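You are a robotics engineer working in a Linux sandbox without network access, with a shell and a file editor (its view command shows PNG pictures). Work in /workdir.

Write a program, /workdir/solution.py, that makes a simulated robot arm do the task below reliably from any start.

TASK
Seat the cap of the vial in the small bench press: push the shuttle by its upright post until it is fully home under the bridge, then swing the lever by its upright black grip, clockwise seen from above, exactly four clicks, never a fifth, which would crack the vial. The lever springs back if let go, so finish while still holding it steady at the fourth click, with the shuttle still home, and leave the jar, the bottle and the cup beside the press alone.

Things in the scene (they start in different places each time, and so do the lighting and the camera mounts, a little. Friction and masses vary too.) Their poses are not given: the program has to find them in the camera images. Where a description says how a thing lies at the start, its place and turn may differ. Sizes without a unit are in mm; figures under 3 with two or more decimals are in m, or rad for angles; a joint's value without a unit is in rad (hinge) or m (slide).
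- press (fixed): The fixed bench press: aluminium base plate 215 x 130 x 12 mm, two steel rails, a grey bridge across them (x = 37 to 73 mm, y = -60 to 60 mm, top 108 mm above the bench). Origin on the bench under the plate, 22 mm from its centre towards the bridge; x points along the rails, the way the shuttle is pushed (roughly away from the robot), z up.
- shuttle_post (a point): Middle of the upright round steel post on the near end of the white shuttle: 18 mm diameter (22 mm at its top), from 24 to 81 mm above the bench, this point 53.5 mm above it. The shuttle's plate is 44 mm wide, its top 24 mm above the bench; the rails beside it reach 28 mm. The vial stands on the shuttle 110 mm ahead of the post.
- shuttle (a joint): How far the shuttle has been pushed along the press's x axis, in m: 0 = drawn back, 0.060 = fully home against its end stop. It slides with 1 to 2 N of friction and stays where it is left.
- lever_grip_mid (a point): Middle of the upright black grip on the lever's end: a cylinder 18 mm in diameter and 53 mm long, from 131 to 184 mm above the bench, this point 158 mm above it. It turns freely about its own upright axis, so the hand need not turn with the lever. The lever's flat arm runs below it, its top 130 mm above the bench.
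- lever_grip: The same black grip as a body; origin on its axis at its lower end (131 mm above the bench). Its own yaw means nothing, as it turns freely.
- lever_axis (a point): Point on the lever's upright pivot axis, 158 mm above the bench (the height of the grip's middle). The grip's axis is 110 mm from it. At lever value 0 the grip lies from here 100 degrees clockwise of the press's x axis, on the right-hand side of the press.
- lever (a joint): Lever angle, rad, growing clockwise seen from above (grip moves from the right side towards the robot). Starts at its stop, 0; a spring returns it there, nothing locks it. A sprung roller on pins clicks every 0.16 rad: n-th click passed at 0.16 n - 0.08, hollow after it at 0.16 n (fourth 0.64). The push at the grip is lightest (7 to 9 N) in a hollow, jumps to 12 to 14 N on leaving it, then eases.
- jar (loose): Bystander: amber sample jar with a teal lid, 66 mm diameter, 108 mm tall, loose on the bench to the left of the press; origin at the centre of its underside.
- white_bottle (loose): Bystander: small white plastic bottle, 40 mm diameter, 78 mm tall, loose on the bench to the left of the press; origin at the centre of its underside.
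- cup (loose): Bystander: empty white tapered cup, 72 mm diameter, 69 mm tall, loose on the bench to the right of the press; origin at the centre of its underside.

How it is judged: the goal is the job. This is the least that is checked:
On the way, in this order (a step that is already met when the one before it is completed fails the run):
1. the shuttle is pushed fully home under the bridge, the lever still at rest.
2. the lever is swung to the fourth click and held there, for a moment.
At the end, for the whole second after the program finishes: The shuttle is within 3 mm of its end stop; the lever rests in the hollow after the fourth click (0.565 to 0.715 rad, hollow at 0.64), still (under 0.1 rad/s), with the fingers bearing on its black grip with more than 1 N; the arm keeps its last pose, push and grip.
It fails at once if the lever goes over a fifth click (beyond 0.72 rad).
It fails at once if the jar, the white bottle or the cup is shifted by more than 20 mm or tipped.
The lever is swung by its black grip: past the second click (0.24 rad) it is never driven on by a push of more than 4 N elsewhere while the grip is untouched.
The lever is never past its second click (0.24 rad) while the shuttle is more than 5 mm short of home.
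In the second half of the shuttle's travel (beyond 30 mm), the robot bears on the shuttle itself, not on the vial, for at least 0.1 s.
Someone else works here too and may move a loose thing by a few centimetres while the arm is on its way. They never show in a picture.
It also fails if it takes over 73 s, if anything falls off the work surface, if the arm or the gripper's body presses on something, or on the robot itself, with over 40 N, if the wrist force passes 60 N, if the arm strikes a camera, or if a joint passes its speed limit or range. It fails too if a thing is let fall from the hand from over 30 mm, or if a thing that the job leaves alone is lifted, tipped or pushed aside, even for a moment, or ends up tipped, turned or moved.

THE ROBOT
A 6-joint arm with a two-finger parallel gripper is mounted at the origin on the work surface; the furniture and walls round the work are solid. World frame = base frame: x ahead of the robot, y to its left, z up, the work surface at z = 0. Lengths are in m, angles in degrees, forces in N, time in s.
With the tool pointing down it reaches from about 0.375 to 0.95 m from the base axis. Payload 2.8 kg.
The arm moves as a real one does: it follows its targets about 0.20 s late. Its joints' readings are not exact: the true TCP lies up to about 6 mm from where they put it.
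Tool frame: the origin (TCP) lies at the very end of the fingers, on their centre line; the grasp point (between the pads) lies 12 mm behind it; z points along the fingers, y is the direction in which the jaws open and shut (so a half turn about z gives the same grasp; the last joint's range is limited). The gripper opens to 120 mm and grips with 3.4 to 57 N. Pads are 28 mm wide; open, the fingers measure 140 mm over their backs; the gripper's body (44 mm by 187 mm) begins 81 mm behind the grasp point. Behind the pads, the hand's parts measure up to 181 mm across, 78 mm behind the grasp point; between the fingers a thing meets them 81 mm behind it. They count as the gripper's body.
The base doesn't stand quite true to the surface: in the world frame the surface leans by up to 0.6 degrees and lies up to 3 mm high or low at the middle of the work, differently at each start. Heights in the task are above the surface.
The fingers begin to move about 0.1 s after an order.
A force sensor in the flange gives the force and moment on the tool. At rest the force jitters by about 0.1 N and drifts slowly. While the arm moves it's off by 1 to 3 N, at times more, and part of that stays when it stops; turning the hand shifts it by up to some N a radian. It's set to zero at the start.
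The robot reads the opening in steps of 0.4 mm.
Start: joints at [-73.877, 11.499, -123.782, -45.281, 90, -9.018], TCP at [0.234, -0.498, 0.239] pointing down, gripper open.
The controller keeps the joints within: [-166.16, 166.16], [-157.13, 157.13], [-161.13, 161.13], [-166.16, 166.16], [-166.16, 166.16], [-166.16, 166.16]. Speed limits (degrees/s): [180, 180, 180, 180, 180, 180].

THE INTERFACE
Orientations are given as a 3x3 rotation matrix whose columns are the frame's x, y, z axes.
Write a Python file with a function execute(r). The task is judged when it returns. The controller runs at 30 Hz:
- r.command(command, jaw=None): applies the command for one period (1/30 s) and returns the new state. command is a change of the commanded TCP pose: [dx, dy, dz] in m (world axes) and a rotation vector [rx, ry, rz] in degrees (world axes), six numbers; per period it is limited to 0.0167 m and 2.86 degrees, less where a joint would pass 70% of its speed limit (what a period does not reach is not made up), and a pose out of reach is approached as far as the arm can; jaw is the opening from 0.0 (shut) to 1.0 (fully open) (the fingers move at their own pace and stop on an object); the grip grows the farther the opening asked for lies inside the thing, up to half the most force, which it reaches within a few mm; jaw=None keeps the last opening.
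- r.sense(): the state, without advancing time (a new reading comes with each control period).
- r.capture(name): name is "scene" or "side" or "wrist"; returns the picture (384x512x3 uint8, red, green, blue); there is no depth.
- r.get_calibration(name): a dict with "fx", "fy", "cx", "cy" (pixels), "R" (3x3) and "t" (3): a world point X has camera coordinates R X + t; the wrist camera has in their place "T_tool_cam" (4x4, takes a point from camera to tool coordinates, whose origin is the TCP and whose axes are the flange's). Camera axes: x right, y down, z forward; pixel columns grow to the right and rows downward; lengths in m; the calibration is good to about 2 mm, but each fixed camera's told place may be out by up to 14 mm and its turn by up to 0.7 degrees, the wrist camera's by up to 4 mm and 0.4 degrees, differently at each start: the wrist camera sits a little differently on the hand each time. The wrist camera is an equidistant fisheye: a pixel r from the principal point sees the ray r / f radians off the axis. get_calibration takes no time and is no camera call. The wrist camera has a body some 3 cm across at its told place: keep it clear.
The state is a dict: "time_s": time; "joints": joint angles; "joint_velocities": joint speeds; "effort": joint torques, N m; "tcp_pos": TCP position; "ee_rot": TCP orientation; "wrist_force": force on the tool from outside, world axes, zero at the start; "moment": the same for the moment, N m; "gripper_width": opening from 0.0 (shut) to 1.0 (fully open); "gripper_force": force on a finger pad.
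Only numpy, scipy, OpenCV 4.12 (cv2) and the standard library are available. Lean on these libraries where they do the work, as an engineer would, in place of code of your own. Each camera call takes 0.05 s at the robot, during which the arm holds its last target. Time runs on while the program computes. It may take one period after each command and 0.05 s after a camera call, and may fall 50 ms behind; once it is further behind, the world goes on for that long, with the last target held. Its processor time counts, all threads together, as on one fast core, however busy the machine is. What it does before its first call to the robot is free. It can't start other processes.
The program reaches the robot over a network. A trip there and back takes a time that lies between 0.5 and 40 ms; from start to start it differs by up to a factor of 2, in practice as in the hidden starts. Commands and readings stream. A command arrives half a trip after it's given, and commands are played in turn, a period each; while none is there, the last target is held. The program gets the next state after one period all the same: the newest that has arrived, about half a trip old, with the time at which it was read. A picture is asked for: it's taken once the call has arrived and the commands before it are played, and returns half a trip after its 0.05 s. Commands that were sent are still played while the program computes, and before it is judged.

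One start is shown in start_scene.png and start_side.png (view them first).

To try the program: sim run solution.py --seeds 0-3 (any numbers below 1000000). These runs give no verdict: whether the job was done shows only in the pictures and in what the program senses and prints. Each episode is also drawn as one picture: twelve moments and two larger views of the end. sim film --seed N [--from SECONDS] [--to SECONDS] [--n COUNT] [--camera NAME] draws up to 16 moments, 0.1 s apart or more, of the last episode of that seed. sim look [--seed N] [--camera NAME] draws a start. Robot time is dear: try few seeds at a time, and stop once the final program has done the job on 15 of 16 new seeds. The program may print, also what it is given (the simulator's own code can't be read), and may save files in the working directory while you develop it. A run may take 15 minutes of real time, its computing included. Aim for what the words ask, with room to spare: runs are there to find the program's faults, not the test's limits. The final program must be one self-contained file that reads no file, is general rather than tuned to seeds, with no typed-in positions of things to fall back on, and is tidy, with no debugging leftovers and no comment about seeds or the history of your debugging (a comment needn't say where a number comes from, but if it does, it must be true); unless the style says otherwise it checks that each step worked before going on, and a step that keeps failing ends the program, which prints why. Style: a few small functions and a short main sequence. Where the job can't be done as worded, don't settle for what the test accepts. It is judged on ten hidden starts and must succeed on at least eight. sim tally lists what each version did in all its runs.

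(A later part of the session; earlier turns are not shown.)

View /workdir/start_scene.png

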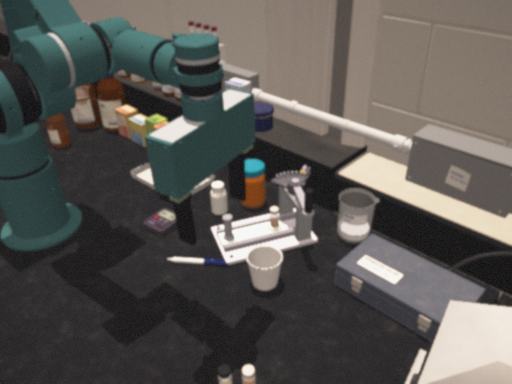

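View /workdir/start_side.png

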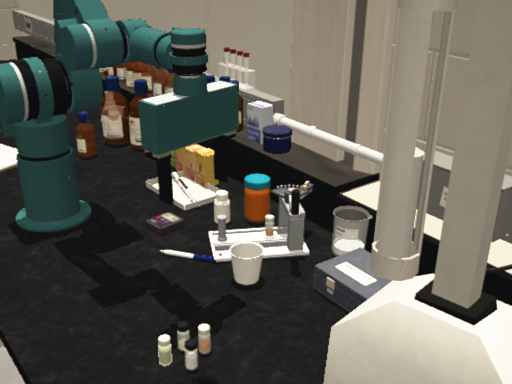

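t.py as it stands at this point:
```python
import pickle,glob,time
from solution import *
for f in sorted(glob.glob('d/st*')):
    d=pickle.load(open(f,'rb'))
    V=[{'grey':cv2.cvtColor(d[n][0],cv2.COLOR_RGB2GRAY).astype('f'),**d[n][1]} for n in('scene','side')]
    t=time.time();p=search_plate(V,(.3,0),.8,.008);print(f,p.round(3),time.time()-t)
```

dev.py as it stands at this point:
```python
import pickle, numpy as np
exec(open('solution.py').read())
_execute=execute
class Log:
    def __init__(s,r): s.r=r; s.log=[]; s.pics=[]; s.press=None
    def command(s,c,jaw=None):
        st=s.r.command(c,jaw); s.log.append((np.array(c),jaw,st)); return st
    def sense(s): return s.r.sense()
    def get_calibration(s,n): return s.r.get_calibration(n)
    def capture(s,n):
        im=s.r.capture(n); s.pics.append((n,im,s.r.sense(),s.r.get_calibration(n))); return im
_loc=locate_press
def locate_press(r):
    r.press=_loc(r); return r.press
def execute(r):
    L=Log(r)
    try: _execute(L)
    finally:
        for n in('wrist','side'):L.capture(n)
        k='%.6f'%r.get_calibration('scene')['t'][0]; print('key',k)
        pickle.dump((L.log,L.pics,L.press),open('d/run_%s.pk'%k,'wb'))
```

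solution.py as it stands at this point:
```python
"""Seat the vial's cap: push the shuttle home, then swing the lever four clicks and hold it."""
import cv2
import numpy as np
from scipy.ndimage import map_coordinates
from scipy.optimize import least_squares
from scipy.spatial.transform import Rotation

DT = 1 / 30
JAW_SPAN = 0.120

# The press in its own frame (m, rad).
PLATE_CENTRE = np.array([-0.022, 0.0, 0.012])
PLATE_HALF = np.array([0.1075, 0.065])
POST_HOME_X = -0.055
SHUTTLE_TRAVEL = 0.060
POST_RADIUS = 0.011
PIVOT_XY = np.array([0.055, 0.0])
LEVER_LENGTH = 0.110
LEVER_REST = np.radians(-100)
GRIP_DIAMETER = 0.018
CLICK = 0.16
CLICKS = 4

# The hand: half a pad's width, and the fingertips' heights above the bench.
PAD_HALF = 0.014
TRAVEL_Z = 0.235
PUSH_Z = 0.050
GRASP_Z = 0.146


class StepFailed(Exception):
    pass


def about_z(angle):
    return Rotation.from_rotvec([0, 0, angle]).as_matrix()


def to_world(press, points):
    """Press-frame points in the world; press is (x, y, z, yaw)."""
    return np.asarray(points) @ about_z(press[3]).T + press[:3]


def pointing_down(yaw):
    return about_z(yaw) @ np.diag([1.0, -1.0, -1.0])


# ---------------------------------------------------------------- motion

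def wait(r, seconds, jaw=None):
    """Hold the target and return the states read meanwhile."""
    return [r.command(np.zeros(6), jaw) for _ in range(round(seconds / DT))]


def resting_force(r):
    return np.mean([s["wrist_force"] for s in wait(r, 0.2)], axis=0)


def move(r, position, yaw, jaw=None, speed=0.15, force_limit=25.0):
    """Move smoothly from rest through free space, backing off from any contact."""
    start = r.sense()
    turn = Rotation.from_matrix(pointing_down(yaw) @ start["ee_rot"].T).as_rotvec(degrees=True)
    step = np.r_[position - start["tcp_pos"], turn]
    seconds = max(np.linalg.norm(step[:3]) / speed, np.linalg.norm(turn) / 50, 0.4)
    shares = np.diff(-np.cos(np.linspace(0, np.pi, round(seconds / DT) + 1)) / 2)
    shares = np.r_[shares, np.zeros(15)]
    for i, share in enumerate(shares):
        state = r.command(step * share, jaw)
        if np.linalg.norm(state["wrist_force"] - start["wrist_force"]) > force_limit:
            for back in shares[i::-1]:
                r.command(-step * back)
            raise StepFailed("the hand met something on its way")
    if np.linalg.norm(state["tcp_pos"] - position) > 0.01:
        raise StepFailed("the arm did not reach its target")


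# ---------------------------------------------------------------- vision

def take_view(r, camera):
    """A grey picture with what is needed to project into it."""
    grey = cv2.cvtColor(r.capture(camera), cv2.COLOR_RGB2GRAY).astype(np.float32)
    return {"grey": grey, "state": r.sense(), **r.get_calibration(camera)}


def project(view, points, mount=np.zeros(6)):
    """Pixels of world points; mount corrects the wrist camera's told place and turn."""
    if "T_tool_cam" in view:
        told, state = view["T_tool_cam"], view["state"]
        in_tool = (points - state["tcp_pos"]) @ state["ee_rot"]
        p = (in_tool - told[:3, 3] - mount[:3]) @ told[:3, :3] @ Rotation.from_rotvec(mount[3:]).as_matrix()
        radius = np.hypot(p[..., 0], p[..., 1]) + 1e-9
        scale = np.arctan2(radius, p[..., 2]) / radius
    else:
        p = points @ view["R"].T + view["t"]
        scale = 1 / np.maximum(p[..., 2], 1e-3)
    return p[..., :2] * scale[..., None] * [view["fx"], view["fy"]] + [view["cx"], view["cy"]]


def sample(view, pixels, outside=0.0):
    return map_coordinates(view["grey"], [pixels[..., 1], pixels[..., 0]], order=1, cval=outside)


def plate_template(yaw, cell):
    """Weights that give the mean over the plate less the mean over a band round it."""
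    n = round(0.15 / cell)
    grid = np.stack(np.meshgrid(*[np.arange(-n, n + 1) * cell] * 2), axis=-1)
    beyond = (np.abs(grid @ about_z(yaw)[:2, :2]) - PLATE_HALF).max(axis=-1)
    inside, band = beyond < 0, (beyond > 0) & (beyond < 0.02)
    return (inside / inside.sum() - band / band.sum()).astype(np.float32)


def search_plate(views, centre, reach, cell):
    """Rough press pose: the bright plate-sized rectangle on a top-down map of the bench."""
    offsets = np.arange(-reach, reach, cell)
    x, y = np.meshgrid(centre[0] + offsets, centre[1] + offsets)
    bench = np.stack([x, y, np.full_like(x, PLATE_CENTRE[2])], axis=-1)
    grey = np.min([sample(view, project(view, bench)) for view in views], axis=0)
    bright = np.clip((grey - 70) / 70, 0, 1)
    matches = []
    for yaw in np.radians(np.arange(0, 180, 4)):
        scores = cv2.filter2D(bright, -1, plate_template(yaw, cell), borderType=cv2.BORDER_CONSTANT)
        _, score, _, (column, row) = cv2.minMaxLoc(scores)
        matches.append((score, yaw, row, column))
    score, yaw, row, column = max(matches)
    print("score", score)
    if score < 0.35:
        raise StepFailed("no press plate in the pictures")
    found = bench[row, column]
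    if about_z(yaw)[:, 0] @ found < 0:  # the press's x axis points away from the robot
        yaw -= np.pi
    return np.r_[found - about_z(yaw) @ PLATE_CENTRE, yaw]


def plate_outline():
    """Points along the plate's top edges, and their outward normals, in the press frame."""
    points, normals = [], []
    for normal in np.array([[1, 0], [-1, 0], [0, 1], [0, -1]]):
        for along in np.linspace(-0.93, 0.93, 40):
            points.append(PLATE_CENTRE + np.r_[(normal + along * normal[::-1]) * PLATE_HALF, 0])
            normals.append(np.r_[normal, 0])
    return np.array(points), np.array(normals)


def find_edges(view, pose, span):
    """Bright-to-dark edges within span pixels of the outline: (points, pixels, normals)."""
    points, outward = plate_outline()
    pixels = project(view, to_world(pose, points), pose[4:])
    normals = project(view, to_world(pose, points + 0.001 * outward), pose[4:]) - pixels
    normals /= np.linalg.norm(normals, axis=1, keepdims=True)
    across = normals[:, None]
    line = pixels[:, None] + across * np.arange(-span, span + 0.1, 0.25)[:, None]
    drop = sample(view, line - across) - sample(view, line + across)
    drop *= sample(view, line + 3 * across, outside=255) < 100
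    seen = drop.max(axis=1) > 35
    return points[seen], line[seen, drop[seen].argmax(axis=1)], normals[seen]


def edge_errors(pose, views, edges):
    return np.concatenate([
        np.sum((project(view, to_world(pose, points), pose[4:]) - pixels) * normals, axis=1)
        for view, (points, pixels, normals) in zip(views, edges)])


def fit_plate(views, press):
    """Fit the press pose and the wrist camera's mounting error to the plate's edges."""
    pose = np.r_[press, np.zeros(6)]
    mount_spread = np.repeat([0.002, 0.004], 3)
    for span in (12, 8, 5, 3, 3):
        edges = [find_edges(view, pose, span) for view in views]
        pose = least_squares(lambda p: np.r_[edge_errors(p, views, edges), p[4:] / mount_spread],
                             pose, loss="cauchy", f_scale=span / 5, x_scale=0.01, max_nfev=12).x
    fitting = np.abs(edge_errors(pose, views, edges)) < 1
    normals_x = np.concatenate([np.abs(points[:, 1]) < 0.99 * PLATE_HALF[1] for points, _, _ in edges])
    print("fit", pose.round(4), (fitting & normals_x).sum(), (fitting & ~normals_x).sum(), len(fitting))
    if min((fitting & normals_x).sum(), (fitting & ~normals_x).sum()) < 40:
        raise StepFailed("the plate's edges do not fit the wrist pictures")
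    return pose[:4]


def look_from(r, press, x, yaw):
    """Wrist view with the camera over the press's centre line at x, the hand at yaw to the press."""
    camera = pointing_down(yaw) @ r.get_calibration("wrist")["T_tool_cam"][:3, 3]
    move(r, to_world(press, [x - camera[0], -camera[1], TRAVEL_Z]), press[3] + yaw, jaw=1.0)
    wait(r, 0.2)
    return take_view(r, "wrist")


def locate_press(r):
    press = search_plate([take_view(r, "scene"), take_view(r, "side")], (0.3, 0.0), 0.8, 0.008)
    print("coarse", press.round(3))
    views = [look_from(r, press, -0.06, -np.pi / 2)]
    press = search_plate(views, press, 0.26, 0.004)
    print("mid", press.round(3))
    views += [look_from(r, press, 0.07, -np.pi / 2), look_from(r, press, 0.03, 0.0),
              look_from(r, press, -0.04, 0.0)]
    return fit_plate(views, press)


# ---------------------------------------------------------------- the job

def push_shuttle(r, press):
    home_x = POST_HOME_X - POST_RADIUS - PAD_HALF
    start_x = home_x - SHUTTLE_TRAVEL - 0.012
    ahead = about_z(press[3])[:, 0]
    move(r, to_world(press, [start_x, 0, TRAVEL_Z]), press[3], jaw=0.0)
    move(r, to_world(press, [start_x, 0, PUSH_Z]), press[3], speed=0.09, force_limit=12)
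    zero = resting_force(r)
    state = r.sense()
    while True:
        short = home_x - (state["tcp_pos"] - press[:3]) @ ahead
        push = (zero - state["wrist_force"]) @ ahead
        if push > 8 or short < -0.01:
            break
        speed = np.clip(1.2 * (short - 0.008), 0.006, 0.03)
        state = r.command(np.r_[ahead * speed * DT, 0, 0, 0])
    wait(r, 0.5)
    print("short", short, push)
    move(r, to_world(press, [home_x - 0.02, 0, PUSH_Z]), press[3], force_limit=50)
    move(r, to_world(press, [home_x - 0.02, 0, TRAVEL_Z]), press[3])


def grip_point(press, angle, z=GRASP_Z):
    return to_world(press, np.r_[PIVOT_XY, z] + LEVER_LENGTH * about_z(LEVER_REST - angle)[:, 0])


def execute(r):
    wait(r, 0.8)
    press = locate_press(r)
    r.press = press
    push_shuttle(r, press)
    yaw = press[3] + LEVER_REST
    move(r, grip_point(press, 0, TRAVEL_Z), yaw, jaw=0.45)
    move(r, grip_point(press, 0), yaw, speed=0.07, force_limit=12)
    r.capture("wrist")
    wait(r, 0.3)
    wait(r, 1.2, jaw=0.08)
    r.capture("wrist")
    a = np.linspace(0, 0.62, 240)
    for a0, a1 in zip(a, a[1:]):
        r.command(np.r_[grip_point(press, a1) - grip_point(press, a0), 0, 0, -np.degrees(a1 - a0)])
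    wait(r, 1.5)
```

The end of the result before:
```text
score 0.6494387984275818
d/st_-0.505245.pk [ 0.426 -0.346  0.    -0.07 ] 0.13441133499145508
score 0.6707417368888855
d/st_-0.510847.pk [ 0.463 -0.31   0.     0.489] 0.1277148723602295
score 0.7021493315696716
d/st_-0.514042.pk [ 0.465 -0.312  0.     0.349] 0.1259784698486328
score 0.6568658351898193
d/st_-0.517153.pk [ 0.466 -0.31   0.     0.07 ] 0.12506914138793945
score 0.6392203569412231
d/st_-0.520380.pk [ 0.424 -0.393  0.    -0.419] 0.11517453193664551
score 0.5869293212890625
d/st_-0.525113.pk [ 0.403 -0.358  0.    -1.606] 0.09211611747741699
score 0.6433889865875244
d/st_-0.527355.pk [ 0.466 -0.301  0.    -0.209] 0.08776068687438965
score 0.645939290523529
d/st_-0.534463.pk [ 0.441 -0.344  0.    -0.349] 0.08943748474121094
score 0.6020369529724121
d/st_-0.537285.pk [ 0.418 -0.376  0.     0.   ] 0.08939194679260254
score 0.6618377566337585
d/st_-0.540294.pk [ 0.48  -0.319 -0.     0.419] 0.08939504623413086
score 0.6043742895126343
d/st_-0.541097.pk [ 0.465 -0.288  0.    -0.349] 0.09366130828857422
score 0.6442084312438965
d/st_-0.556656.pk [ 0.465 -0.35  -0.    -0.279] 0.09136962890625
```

```bash
cd /workdir; cat > t.py <<'E'
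import pickle,glob,time
from solution import *
ims=[]
for f in sorted(glob.glob('d/st*')):
    d=pickle.load(open(f,'rb'))
    V=[{'grey':cv2.cvtColor(d[n][0],cv2.COLOR_RGB2GRAY).astype('f'),**d[n][1]} for n in('scene','side')]
    o=np.arange(-.8,.8,.008);x,y=np.meshgrid(.3+o,o);b=np.stack([x,y,0*x+.012],-1)
    g=np.min([sample(v,project(v,b)) for v in V],0);br=np.clip((g-70)/70,0,1)
    S=np.max([cv2.filter2D(br,-1,plate_template(a,.008),borderType=0) for a in np.radians(np.arange(0,180,4))],0)
    far=np.hypot(x-.43,y+.34)>.12;i=(S*far).argmax();print(S[~far].max().round(2),S.flat[i].round(2),x.flat[i].round(2),y.flat[i].round(2))
    ims.append(cv2.resize(br[::-1]*255,None,fx=2,fy=2))
cv2.imwrite('pics/a.png',np.vstack([np.hstack(ims[i:i+4]) for i in(0,4,8)]))
E
python3 t.py
```

View /workdir/pics/a.png

```text
0.65 0.56 0.44 0.22
0.67 0.54 0.99 0.73
0.7 0.56 0.88 -0.51
0.66 0.54 1.04 0.69
0.64 0.56 1.04 0.69
0.59 0.57 0.45 0.22
0.64 0.57 0.59 -0.58
0.65 0.58 0.59 -0.6
0.6 0.56 0.59 -0.6
0.66 0.61 0.99 0.73
0.6 0.55 1.04 0.69
0.64 0.57 1.04 0.69
[ WARN:0@1.917] global loadsave.cpp:1063 imwrite_ Unsupported depth image for selected encoder is fallbacked to CV_8U.
```

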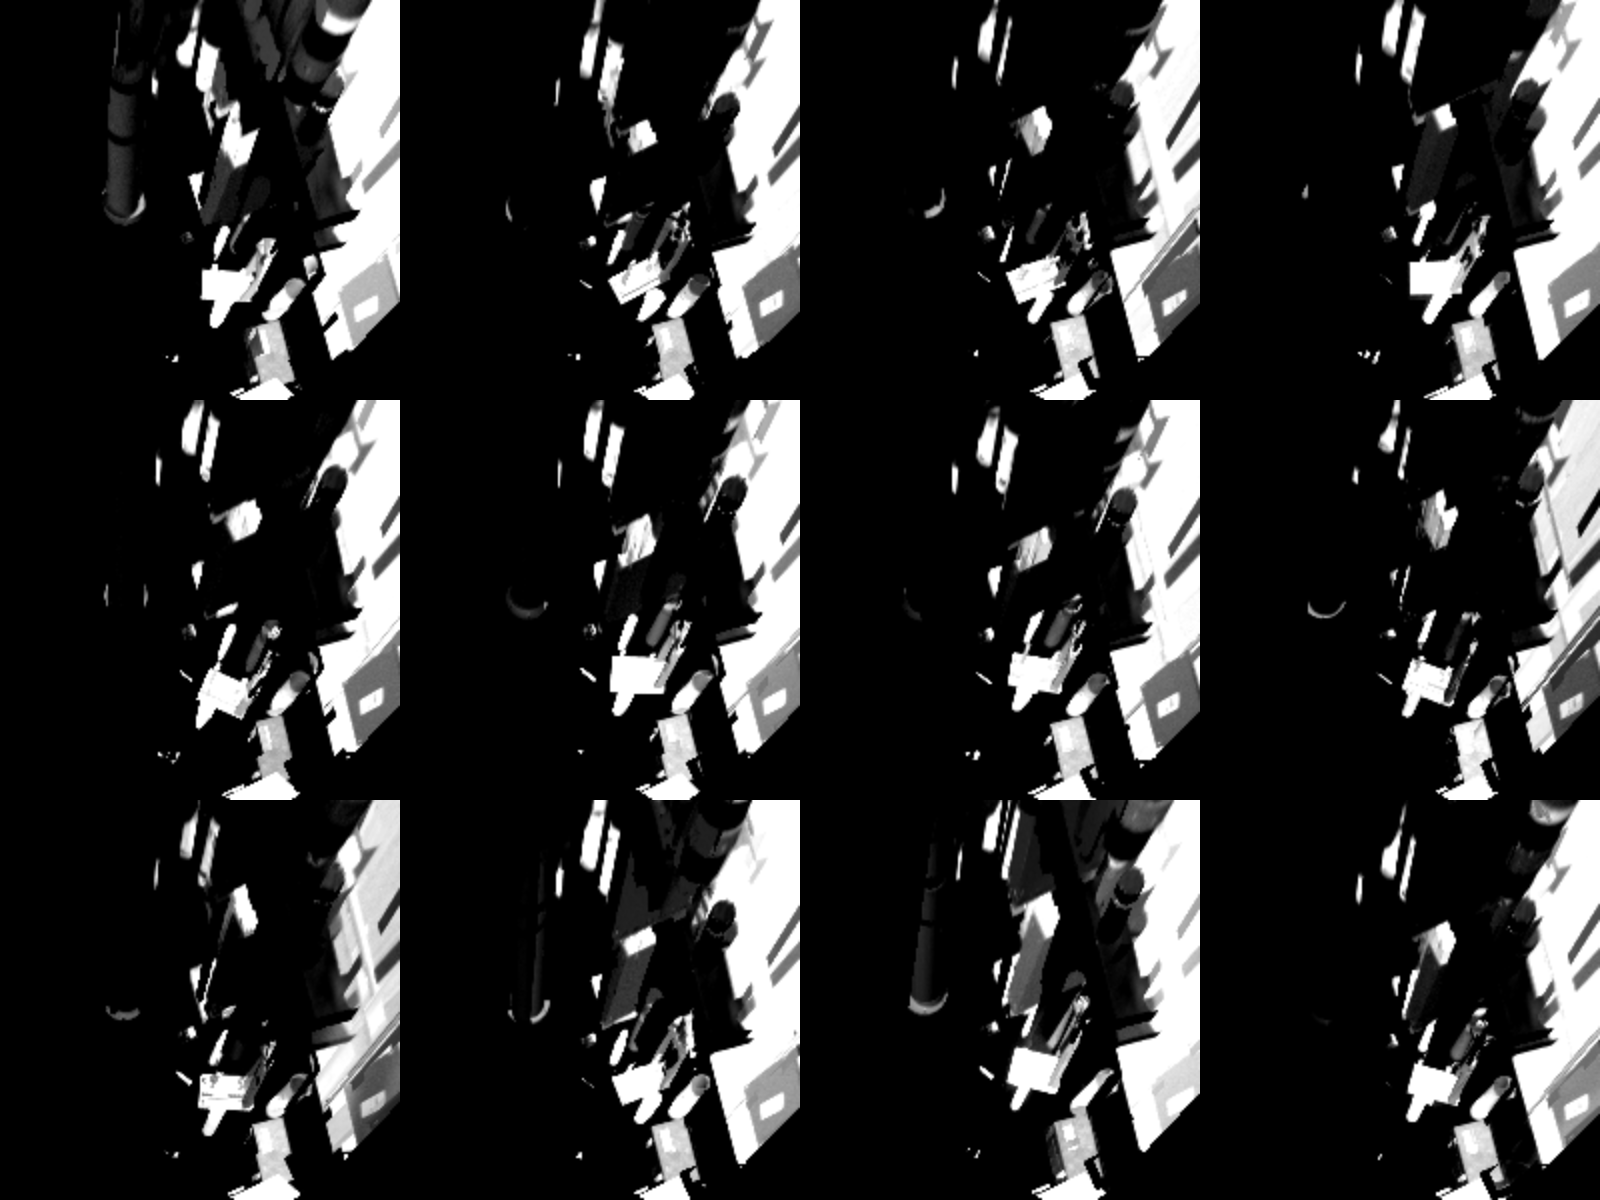

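```bash
cd /workdir; cat > t.py <<'E'
import pickle,glob,time
from solution import *
for lo,hi in((.3,.6),(.5,.75),(.6,.8),(.65,.9)):
  print(lo,hi)
  for f in sorted(glob.glob('d/st*')):
    d=pickle.load(open(f,'rb'))
    V=[{'grey':d[n][0].min(2).astype('f'),**d[n][1]} for n in('scene','side')]
    w=[np.percentile(v['grey'],99.5) for v in V]
    o=np.arange(-.8,.8,.008);x,y=np.meshgrid(.3+o,o);b=np.stack([x,y,0*x+.012],-1)
    g=np.min([sample(v,project(v,b))/k for v,k in zip(V,w)],0);br=np.clip((g-lo)/(hi-lo),0,1)
    S=np.max([cv2.filter2D(br,-1,plate_template(a,.008),borderType=0) for a in np.radians(np.arange(0,180,4))],0)
    S*=np.hypot(x,y)<.85
    far=np.hypot(x-.43,y+.34)>.12;i=(S*far).argmax();j=(S*~far).argmax();print(w,S[~far].max().round(2),x.flat[j].round(2),y.flat[j].round(2),'|',S.flat[i].round(2),x.flat[i].round(2),y.flat[i].round(2))
E
python3 t.py | sed 's/np.float32//g'
```

```text
0.3 0.6
[(240.0), (252.0)] 0.64 0.4 -0.34 | 0.51 0.3 0.55
[(237.0), (251.0)] 0.63 0.44 -0.32 | 0.48 0.59 -0.59
[(242.0), (251.0)] 0.66 0.44 -0.32 | 0.47 0.59 -0.58
[(239.0), (254.0)] 0.65 0.44 -0.32 | 0.43 0.6 -0.59
[(237.0), (253.0)] 0.61 0.4 -0.38 | 0.42 0.29 0.64
[(244.0), (254.0)] 0.6 0.4 -0.34 | 0.47 0.6 -0.58
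[(241.0), (252.0)] 0.62 0.44 -0.3 | 0.53 0.59 -0.58
[(244.0), (254.0)] 0.59 0.42 -0.34 | 0.49 0.59 -0.6
[(242.0), (253.0)] 0.57 0.4 -0.38 | 0.5 0.59 -0.59
[(229.0), (248.0)] 0.63 0.46 -0.33 | 0.5 0.3 0.62
[(234.0), (240.0)] 0.62 0.44 -0.29 | 0.4 0.6 -0.58
[(237.0), (245.0)] 0.62 0.44 -0.34 | 0.42 0.6 -0.59
0.5 0.75
[(240.0), (252.0)] 0.53 0.4 -0.34 | 0.31 0.3 0.55
[(237.0), (251.0)] 0.47 0.44 -0.32 | 0.39 0.8 -0.26
[(242.0), (251.0)] 0.5 0.44 -0.32 | 0.2 0.6 -0.49
[(239.0), (254.0)] 0.51 0.44 -0.32 | 0.34 0.81 -0.25
[(237.0), (253.0)] 0.46 0.35 -0.4 | 0.32 0.32 -0.4
[(244.0), (254.0)] 0.59 0.44 -0.3 | 0.28 0.81 -0.25
[(241.0), (252.0)] 0.54 0.44 -0.3 | 0.43 0.8 -0.26
[(244.0), (254.0)] 0.4 0.42 -0.34 | 0.16 0.59 -0.5
[(242.0), (253.0)] 0.46 0.36 -0.37 | 0.2 0.34 -0.42
[(229.0), (248.0)] 0.58 0.45 -0.38 | 0.39 0.8 -0.27
[(234.0), (240.0)] 0.57 0.44 -0.29 | 0.31 0.8 -0.27
[(237.0), (245.0)] 0.5 0.42 -0.35 | 0.26 0.8 -0.27
0.6 0.8
[(240.0), (252.0)] 0.47 0.36 -0.39 | 0.31 0.81 -0.25
[(237.0), (251.0)] 0.41 0.44 -0.32 | 0.37 0.8 -0.26
[(242.0), (251.0)] 0.44 0.44 -0.32 | 0.16 0.6 -0.5
[(239.0), (254.0)] 0.41 0.44 -0.31 | 0.33 0.81 -0.25
[(237.0), (253.0)] 0.37 0.36 -0.39 | 0.24 0.32 -0.4
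[(244.0), (254.0)] 0.55 0.44 -0.3 | 0.28 0.81 -0.25
[(241.0), (252.0)] 0.49 0.44 -0.3 | 0.41 0.79 -0.25
[(244.0), (254.0)] 0.33 0.42 -0.33 | 0.15 0.42 -0.22
[(242.0), (253.0)] 0.4 0.4 -0.38 | 0.18 0.32 -0.38
[(229.0), (248.0)] 0.49 0.45 -0.38 | 0.39 0.8 -0.27
[(234.0), (240.0)] 0.51 0.44 -0.29 | 0.27 0.8 -0.27
[(237.0), (245.0)] 0.42 0.42 -0.35 | 0.21 0.79 -0.27
0.65 0.9
[(240.0), (252.0)] 0.37 0.36 -0.39 | 0.26 0.81 -0.25
[(237.0), (251.0)] 0.35 0.44 -0.32 | 0.32 0.8 -0.27
[(242.0), (251.0)] 0.38 0.44 -0.32 | 0.13 0.6 -0.5
[(239.0), (254.0)] 0.34 0.44 -0.31 | 0.26 0.81 -0.23
[(237.0), (253.0)] 0.29 0.37 -0.37 | 0.16 0.32 -0.4
[(244.0), (254.0)] 0.49 0.44 -0.3 | 0.24 0.81 -0.25
[(241.0), (252.0)] 0.41 0.44 -0.3 | 0.34 0.8 -0.27
[(244.0), (254.0)] 0.28 0.4 -0.33 | 0.15 0.42 -0.22
[(242.0), (253.0)] 0.32 0.4 -0.38 | 0.14 0.32 -0.38
[(229.0), (248.0)] 0.4 0.45 -0.37 | 0.31 0.79 -0.25
[(234.0), (240.0)] 0.42 0.44 -0.29 | 0.18 0.41 -0.22
[(237.0), (245.0)] 0.32 0.42 -0.34 | 0.13 0.79 -0.3
```

```bash
cd /workdir; cat > t.py <<'E'
import pickle,glob,time
from solution import *
def tmpl(yaw,cell,b,k):
    n = round(0.22 / cell)
    grid = np.stack(np.meshgrid(*[np.arange(-n, n + 1) * cell] * 2), axis=-1)
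    beyond = (np.abs(grid @ about_z(yaw)[:2, :2]) - PLATE_HALF).max(axis=-1)
    inside, band = beyond < 0, (beyond > 0) & (beyond < b)
    return (inside / inside.sum() - k*band / band.sum()).astype(np.float32)
D=[pickle.load(open(f,'rb')) for f in sorted(glob.glob('d/st*'))]
for lo,hi in((.35,.65),(.4,.65),(.45,.7)):
 for bw,kk in((.02,1),(.04,1),(.06,1),(.06,1.5)):
  out=[]
  for d in D:
    V=[{'grey':d[n][0].min(2).astype('f'),**d[n][1]} for n in('scene','side')]
    w=[np.percentile(v['grey'],99.5) for v in V]
    o=np.arange(-.8,.8,.008);x,y=np.meshgrid(.3+o,o);b=np.stack([x,y,0*x+.012],-1)
    g=np.min([sample(v,project(v,b))/k for v,k in zip(V,w)],0);br=np.clip((g-lo)/(hi-lo),0,1)
    S=np.max([cv2.filter2D(br,-1,tmpl(a,.008,bw,kk),borderType=0) for a in np.radians(np.arange(0,180,8))],0)
    S*=np.hypot(x,y)<.9
    far=np.hypot(x-.43,y+.34)>.17;out.append((S[~far].max(),S[far].max()))
  out=np.array(out);print(lo,hi,bw,kk,out[:,0].min().round(2),out[:,1].max().round(2),(out[:,0]-out[:,1]).round(2))
E
python3 t.py
```

```text
0.35 0.65 0.02 1 0.54 0.57 [0.16 0.12 0.19 0.08 0.04 0.11 0.09 0.14 0.14 0.04 0.09 0.11]
0.35 0.65 0.04 1 0.57 0.59 [0.19 0.1  0.23 0.09 0.05 0.16 0.09 0.16 0.18 0.03 0.17 0.14]
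0.35 0.65 0.06 1 0.58 0.61 [0.2  0.08 0.23 0.07 0.06 0.16 0.1  0.12 0.13 0.01 0.2  0.15]
0.35 0.65 0.06 1.5 0.52 0.5 [0.13 0.15 0.26 0.15 0.13 0.24 0.14 0.19 0.2  0.03 0.33 0.22]
0.4 0.65 0.02 1 0.52 0.58 [ 0.17  0.09  0.2   0.05 -0.01  0.09  0.07  0.16  0.15  0.02  0.08  0.1 ]
0.4 0.65 0.04 1 0.55 0.61 [ 0.2   0.06  0.23  0.06 -0.    0.14  0.07  0.16  0.18  0.02  0.15  0.13]
0.4 0.65 0.06 1 0.55 0.63 [ 0.19  0.05  0.23  0.04 -0.    0.13  0.07  0.12  0.13 -0.    0.18  0.15]
0.4 0.65 0.06 1.5 0.51 0.52 [0.14 0.1  0.24 0.11 0.05 0.2  0.1  0.18 0.2  0.03 0.3  0.2 ]
0.45 0.7 0.02 1 0.46 0.56 [ 0.13  0.07  0.2   0.04 -0.02  0.08  0.08  0.2   0.19  0.03  0.04  0.13]
0.45 0.7 0.04 1 0.48 0.59 [ 0.13  0.04  0.2   0.05 -0.02  0.12  0.07  0.16  0.19  0.03  0.1   0.16]
0.45 0.7 0.06 1 0.49 0.6 [ 0.11  0.04  0.19  0.04 -0.    0.11  0.08  0.12  0.17  0.    0.12  0.18]
0.45 0.7 0.06 1.5 0.46 0.5 [0.18 0.06 0.19 0.09 0.03 0.15 0.1  0.18 0.21 0.03 0.22 0.21]
```

```bash
cd /workdir; python3 - <<'E'
s=open('solution.py').read()
s=s.replace('''    """A grey picture with what is needed to project into it."""
    grey = cv2.cvtColor(r.capture(camera), cv2.COLOR_RGB2GRAY).astype(np.float32)
    return {"grey": grey, "state": r.sense(), **r.get_calibration(camera)}''','''    """A picture's whiteness, about 0 to 1, with what is needed to project into it."""
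    white = r.capture(camera).min(axis=2).astype(np.float32)
    return {"white": white / np.percentile(white, 99.5), "state": r.sense(), **r.get_calibration(camera)}''')
s=s.replace('view["grey"]','view["white"]')
s=s.replace('''    grey = np.min([sample(view, project(view, bench)) for view in views], axis=0)
    bright = np.clip((grey - 70) / 70, 0, 1)''','''    white = np.min([sample(view, project(view, bench)) for view in views], axis=0)
    bright = np.clip((white - 0.3) / 0.25, 0, 1)''')
s=s.replace('outside=255) < 100','outside=1) < 0.4').replace('> 35','> 0.14')
a=s.index('def locate_press');b=s.index('# ---------------------------------------------------------------- the job')
s=s[:a]+'''def locate_press(r):
    start = r.sense()
    above = np.r_[start["tcp_pos"][:2], SURVEY_Z]
    move(r, above, np.arctan2(start["ee_rot"][1, 0], start["ee_rot"][0, 0]), jaw=0.0)
    views = [take_view(r, camera) for camera in ("wrist", "scene", "side")]
    press = search_plate(views, above, reach=0.7, cell=0.008)
    print("coarse", press.round(3))
    views = [look_from(r, press, -0.06, -np.pi / 2)]
    press = search_plate(views, press, reach=0.22, cell=0.004)
    print("mid", press.round(3))
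    views += [look_from(r, press, 0.07, -np.pi / 2), look_from(r, press, 0.03, 0.0),
              look_from(r, press, -0.06, 0.0)]
    return fit_plate(views, press)


'''+s[b:]
s=s.replace('TRAVEL_Z = 0.235','SURVEY_Z = 0.360\nTRAVEL_Z = 0.235').replace('    r.press = press\n','')
open('solution.py','w').write(s)
E
sim run dev.py --seeds 1
cat > pl.py <<'E'
import pickle,sys,glob,os
from solution import *
def plot(series,W=1500,H=300):
    im=np.full((H,W,3),255,np.uint8)
    xs=np.concatenate([s[0] for s in series]);ys=np.concatenate([s[1] for s in series])
    x0,x1,y0,y1=xs.min(),xs.max(),ys.min(),ys.max()
    f=lambda x,y:np.c_[50+(np.array(x)-x0)/(x1-x0)*(W-60),H-20-(np.array(y)-y0)/(y1-y0)*(H-30)].astype(np.int32)
    for x in np.linspace(x0,x1,16):p=f([x],[y0])[0];cv2.line(im,(p[0],0),(p[0],H),(225,)*3);cv2.putText(im,'%.3g'%x,(p[0]-10,H-3),0,.4,(0,0,0))
    for y in np.linspace(y0,y1,8):p=f([x0],[y])[0];cv2.line(im,(0,p[1]),(W,p[1]),(225,)*3);cv2.putText(im,'%.3g'%y,(0,p[1]),0,.4,(0,0,0))
    for (x,y),c in zip(series,[(0,0,255),(0,150,0),(255,0,0),(0,0,0),(200,0,200),(0,160,200),(150,150,0)]*5):cv2.polylines(im,[f(x,y)],False,c,1,cv2.LINE_AA)
    return im
def load(f):
    log,pics,press=pickle.load(open(f,'rb'))
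    g=lambda k:np.array([l[2][k] for l in log]);Rz=about_z(press[3])
    t=g('time_s');P=(g('tcp_pos')-press[:3])@Rz;F=g('wrist_force')@Rz
    C=np.cumsum([l[0][:3] for l in log],0)@Rz;C+=P[23]
    return log,pics,press,t,P,F,C,g
if __name__=='__main__':
    f=sys.argv[1] if len(sys.argv)>1 else max(glob.glob('d/run*'),key=os.path.getmtime)
    log,pics,press,t,P,F,C,g=load(f)
    ims=[plot([(t,F[:,i]) for i in range(3)]+[(t,g('gripper_force')/3)]),plot([(t,(C-P)[:,i].clip(-.006,.006)*1e3) for i in range(3)])]
    m=(P[:,2]<.06);ims.append(plot([(P[m,0]*1e3,F[m,i]) for i in range(3)],H=220))
    m=(P[:,2]<.16)&(P[:,1]<-.04);d=P[m,:2]-PIVOT_XY;a=LEVER_REST-np.arctan2(d[:,1],d[:,0]);u=d/np.linalg.norm(d,axis=1)[:,None]
    ims.append(plot([(a,-(F[m,0]*u[:,1]-F[m,1]*u[:,0])),(a,(F[m,:2]*u).sum(1)),(a,F[m,2]),(a,g('gripper_width')[m]*120-18)],H=400))
    cv2.imwrite('pics/p.png',np.vstack(ims))
    I=[p[1] for p in pics];I+=[0*I[0]]*(-len(I)%4)
    cv2.imwrite('pics/a.png',np.vstack([np.hstack(I[i:i+4]) for i in range(0,len(I),4)])[...,::-1])
E
python3 pl.py
```

View /workdir/pics/p.png

View /workdir/pics/a.png

```text
seed 1: ran (41.03 s, 0.24 s of it while the program computed)
  peaks (forces smoothed over 0.04 s; joint_speed as a share of its limit): {'wrist_N': 25.01, 'joint_speed': 0.51}
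  printed:
    score 0.687992513179779
    coarse [ 0.481 -0.306  0.     0.349]
    score 0.7033479809761047
    mid [ 0.457 -0.313 -0.     0.419]
    fit [ 0.4644 -0.3021 -0.0058  0.3787 -0.0175 -0.0067  0.      0.0232 -0.0012
      0.0048] 74 262 355
    short -0.010213983090714057 1.8864486941674683
    key -0.540294
seed 1 drawn, picture: /workdir/pics/film_16_1.png
1 run
```

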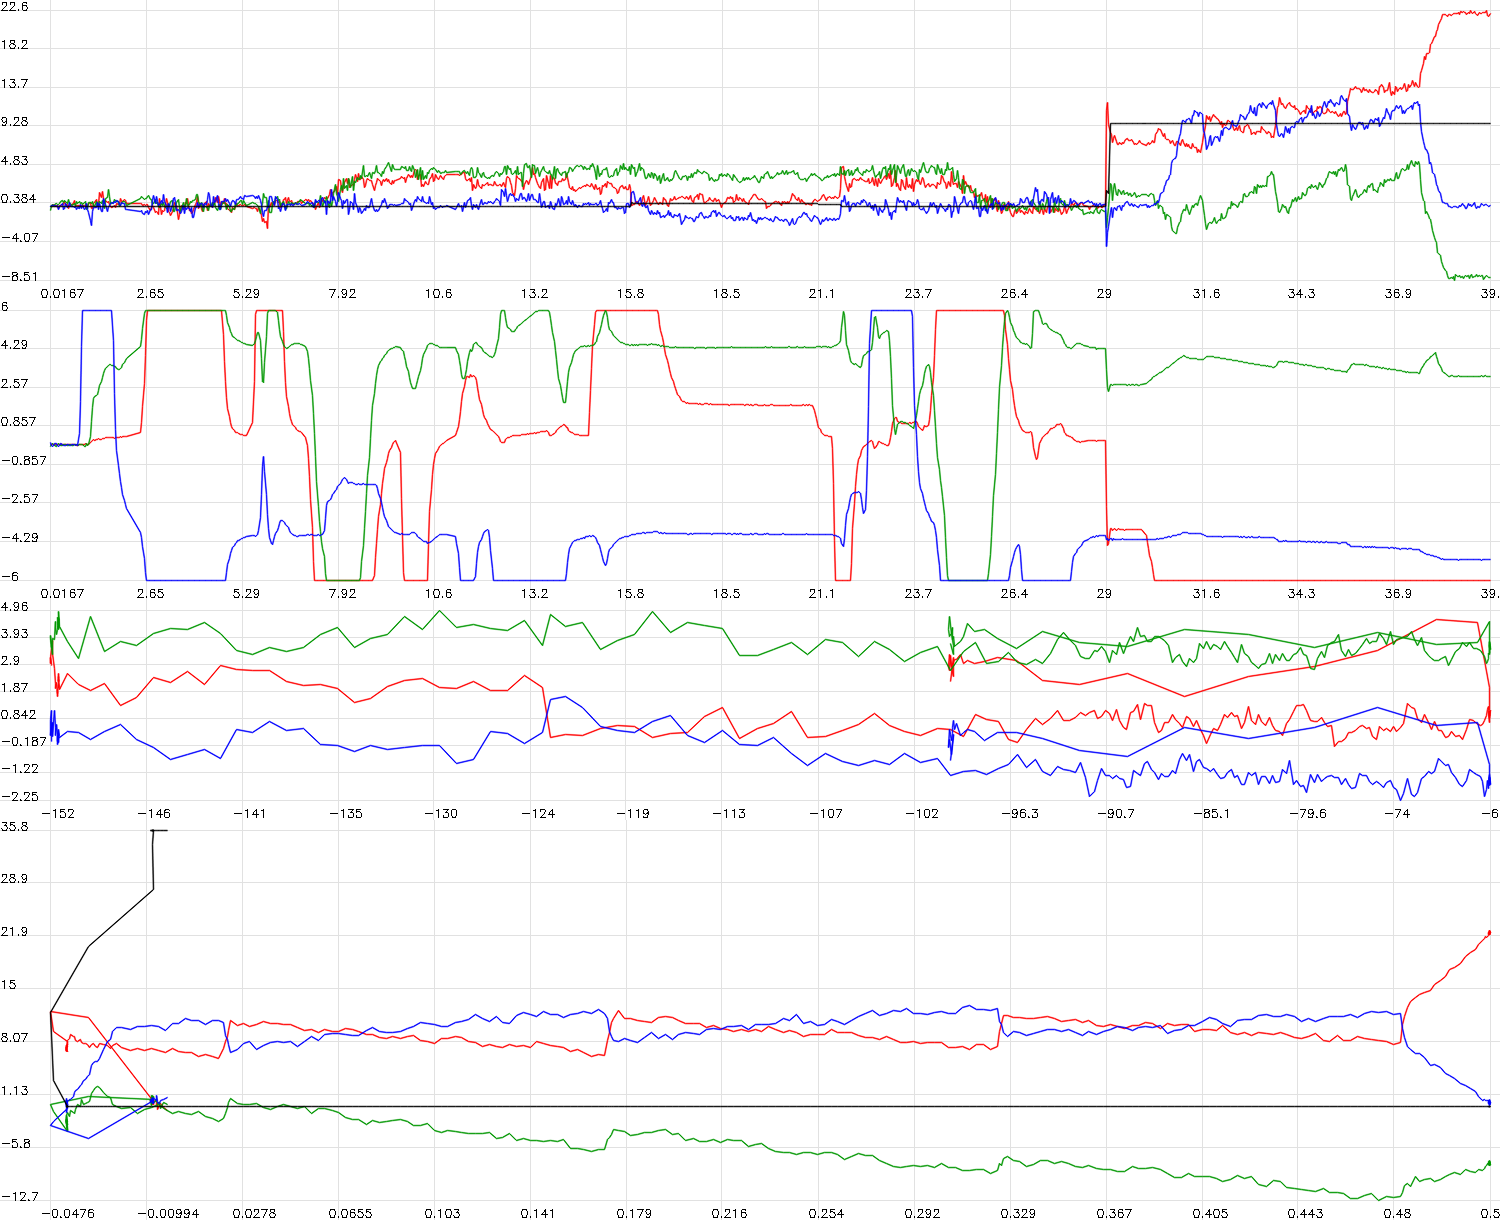

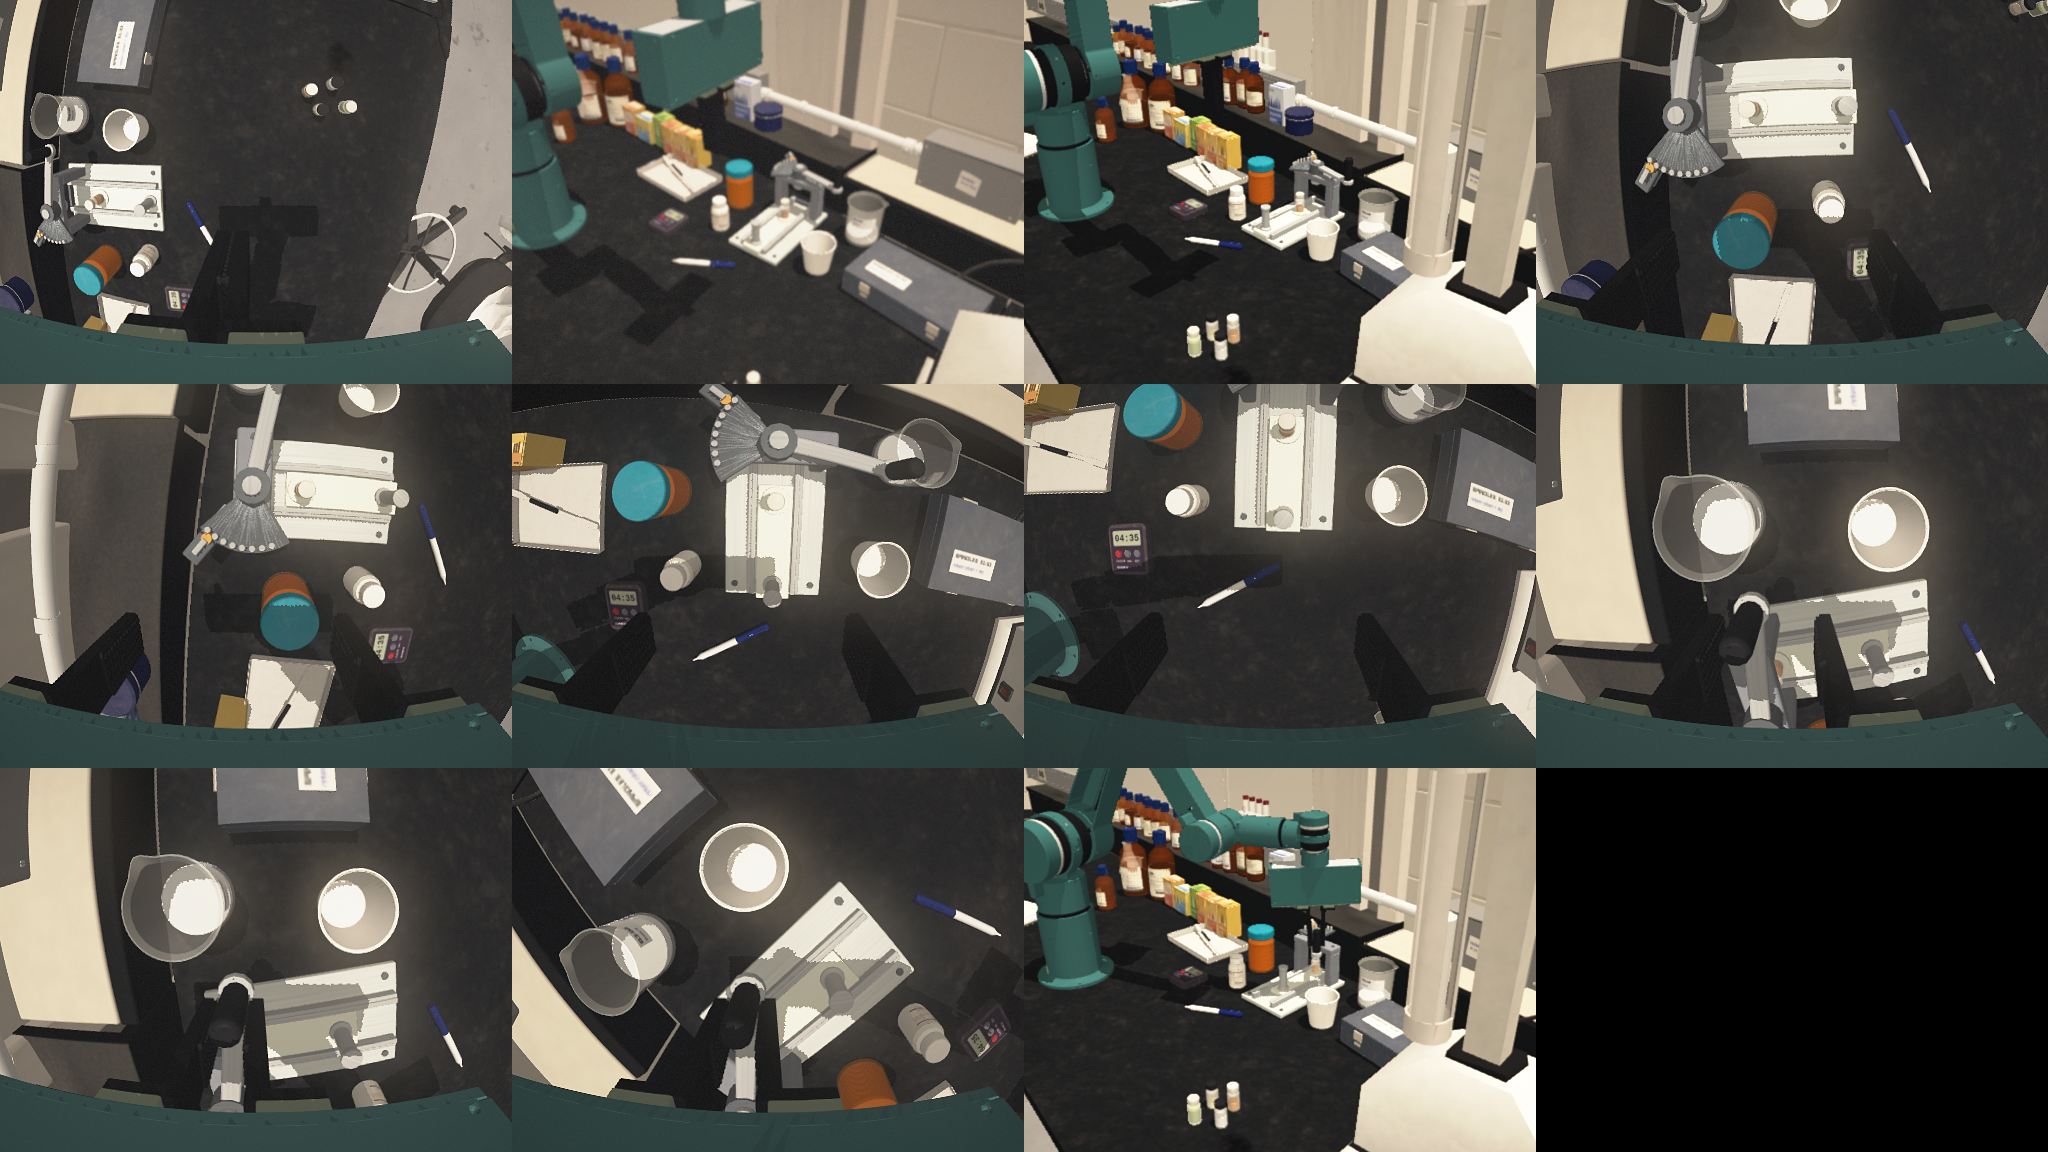

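```bash
cd /workdir; python3 - <<'E'
s=open('solution.py').read()
a=s.index('def plate_template');b=s.index('def find_edges')
s=s[:a]+'''def plate_template(yaw, cell):
    """Weights about the press's origin: the mean over the open plate less that over a band round it."""
    offsets = np.arange(-round(0.18 / cell), round(0.18 / cell) + 1) * cell
    grid = np.stack(np.meshgrid(offsets, offsets), axis=-1) @ about_z(yaw)[:2, :2]
    beyond = np.maximum(PLATE_NEAR_X - grid[..., 0], np.abs(grid[..., 1]) - PLATE_HALF_WIDTH)
    beyond[grid[..., 0] > BRIDGE_X] = np.inf
    inside, band = beyond < 0, (beyond > 0) & (beyond < 0.02)
    return (inside / inside.sum() - band / band.sum()).astype(np.float32)


def search_plate(views, centre, reach, cell):
    """Rough press pose: the best match of the plate on a top-down map of what all views see as white."""
    offsets = np.arange(-reach, reach, cell)
    x, y = np.meshgrid(centre[0] + offsets, centre[1] + offsets)
    bench = np.stack([x, y, np.full_like(x, PLATE_TOP)], axis=-1)
    white = np.min([sample(view, project(view, bench)) for view in views], axis=0)
    bright = np.clip((white - 0.3) / 0.25, 0, 1)
    matches = []
    for yaw in np.radians(np.arange(-180, 180, 4)):
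        scores = cv2.filter2D(bright, -1, plate_template(yaw, cell), borderType=cv2.BORDER_CONSTANT)
        scores *= bench @ about_z(yaw)[:, 0] > 0  # the press's x axis points away from the robot
        best = scores.argmax()
        matches.append((scores.flat[best], x.flat[best], y.flat[best], 0.0, yaw))
    score, *press = max(matches)
    print("score", score)
    if score < 0.4:
        raise StepFailed("no press plate in the pictures")
    return np.array(press)


def plate_outline():
    """Points on the plate's top edges short of the bridge, and their outward normals."""
    end = [([PLATE_NEAR_X, y, PLATE_TOP], [-1, 0, 0]) for y in np.linspace(-0.06, 0.06, 40)]
    sides = [([x, side * PLATE_HALF_WIDTH, PLATE_TOP], [0, side, 0])
             for side in (-1, 1) for x in np.linspace(PLATE_NEAR_X + 0.005, BRIDGE_X, 40)]
    return np.array(end + sides).transpose(1, 0, 2)


'''+s[b:]
s=s.replace('''PLATE_CENTRE = np.array([-0.022, 0.0, 0.012])
PLATE_HALF = np.array([0.1075, 0.065])
''','''PLATE_NEAR_X = -0.1295
PLATE_HALF_WIDTH = 0.065
PLATE_TOP = 0.012
BRIDGE_X = 0.037
''')
a=s.index('def fit_plate');b=s.index('def look_from')
s=s[:a]+'''def fit_plate(views, press):
    """Fit the press pose and the wrist camera's mounting error to the plate's edges."""
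    pose = np.r_[press, np.zeros(6)]
    limit = np.r_[[np.inf] * 4, [0.005] * 3, [0.009] * 3]
    for span in (12, 8, 5, 3, 3):
        edges = [find_edges(view, pose, span) for view in views]
        pose = least_squares(lambda p: np.r_[edge_errors(p, views, edges), 2 * p[4:] / limit[4:]], pose,
                             bounds=(-limit, limit), loss="soft_l1", f_scale=0.5, x_scale=0.01, max_nfev=15).x
    fitting = np.abs(edge_errors(pose, views, edges)) < 1
    on_end = np.concatenate([points[:, 0] == PLATE_NEAR_X for points, _, _ in edges])
    print("fit", pose.round(4), (fitting & on_end).sum(), on_end.sum(), (fitting & ~on_end).sum(), (~on_end).sum())
    if min(fitting[on_end].sum() / 40, fitting[~on_end].sum() / 80) < 0.4 * len(views):
        raise StepFailed("the plate's edges do not fit the wrist pictures")
    return pose[:4]


'''+s[b:]
s=s.replace("position) > 0.01:","position) > 0.02:")
open('solution.py','w').write(s)
E
cat > t.py <<'E'
import pickle,glob,time,sys
import solution
from solution import *
np.set_printoptions(suppress=True,linewidth=150)
def views(pics):
    out=[]
    for n,im,s,c in pics:
        w=im.min(2).astype('f');out.append({'white':w/np.percentile(w,99.5),'state':s,**c})
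    return out
if __name__=='__main__':
  for f in sorted(glob.glob('d/run*')):
    log,pics,press=pickle.load(open(f,'rb'));V=views(pics);print(f)
    t=time.time();p=search_plate(V[:3],V[0]['state']['tcp_pos'],.7,.008);print(p.round(3),time.time()-t)
    p=search_plate(V[3:4],p,.22,.004);print(p.round(3))
    p=fit_plate(V[3:7],p);print(time.time()-t)
E
python3 t.py
```

```text
d/run_-0.540294.pk
score 0.77844733
[ 0.478 -0.31   0.     0.349] 0.2530384063720703
score 0.9346443
[ 0.478 -0.306  0.     0.349]
fit [ 0.4762 -0.3073 -0.0058  0.3751 -0.0022  0.0037 -0.      0.0077 -0.0042  0.007 ] 79 132 310 310
0.561856746673584
```

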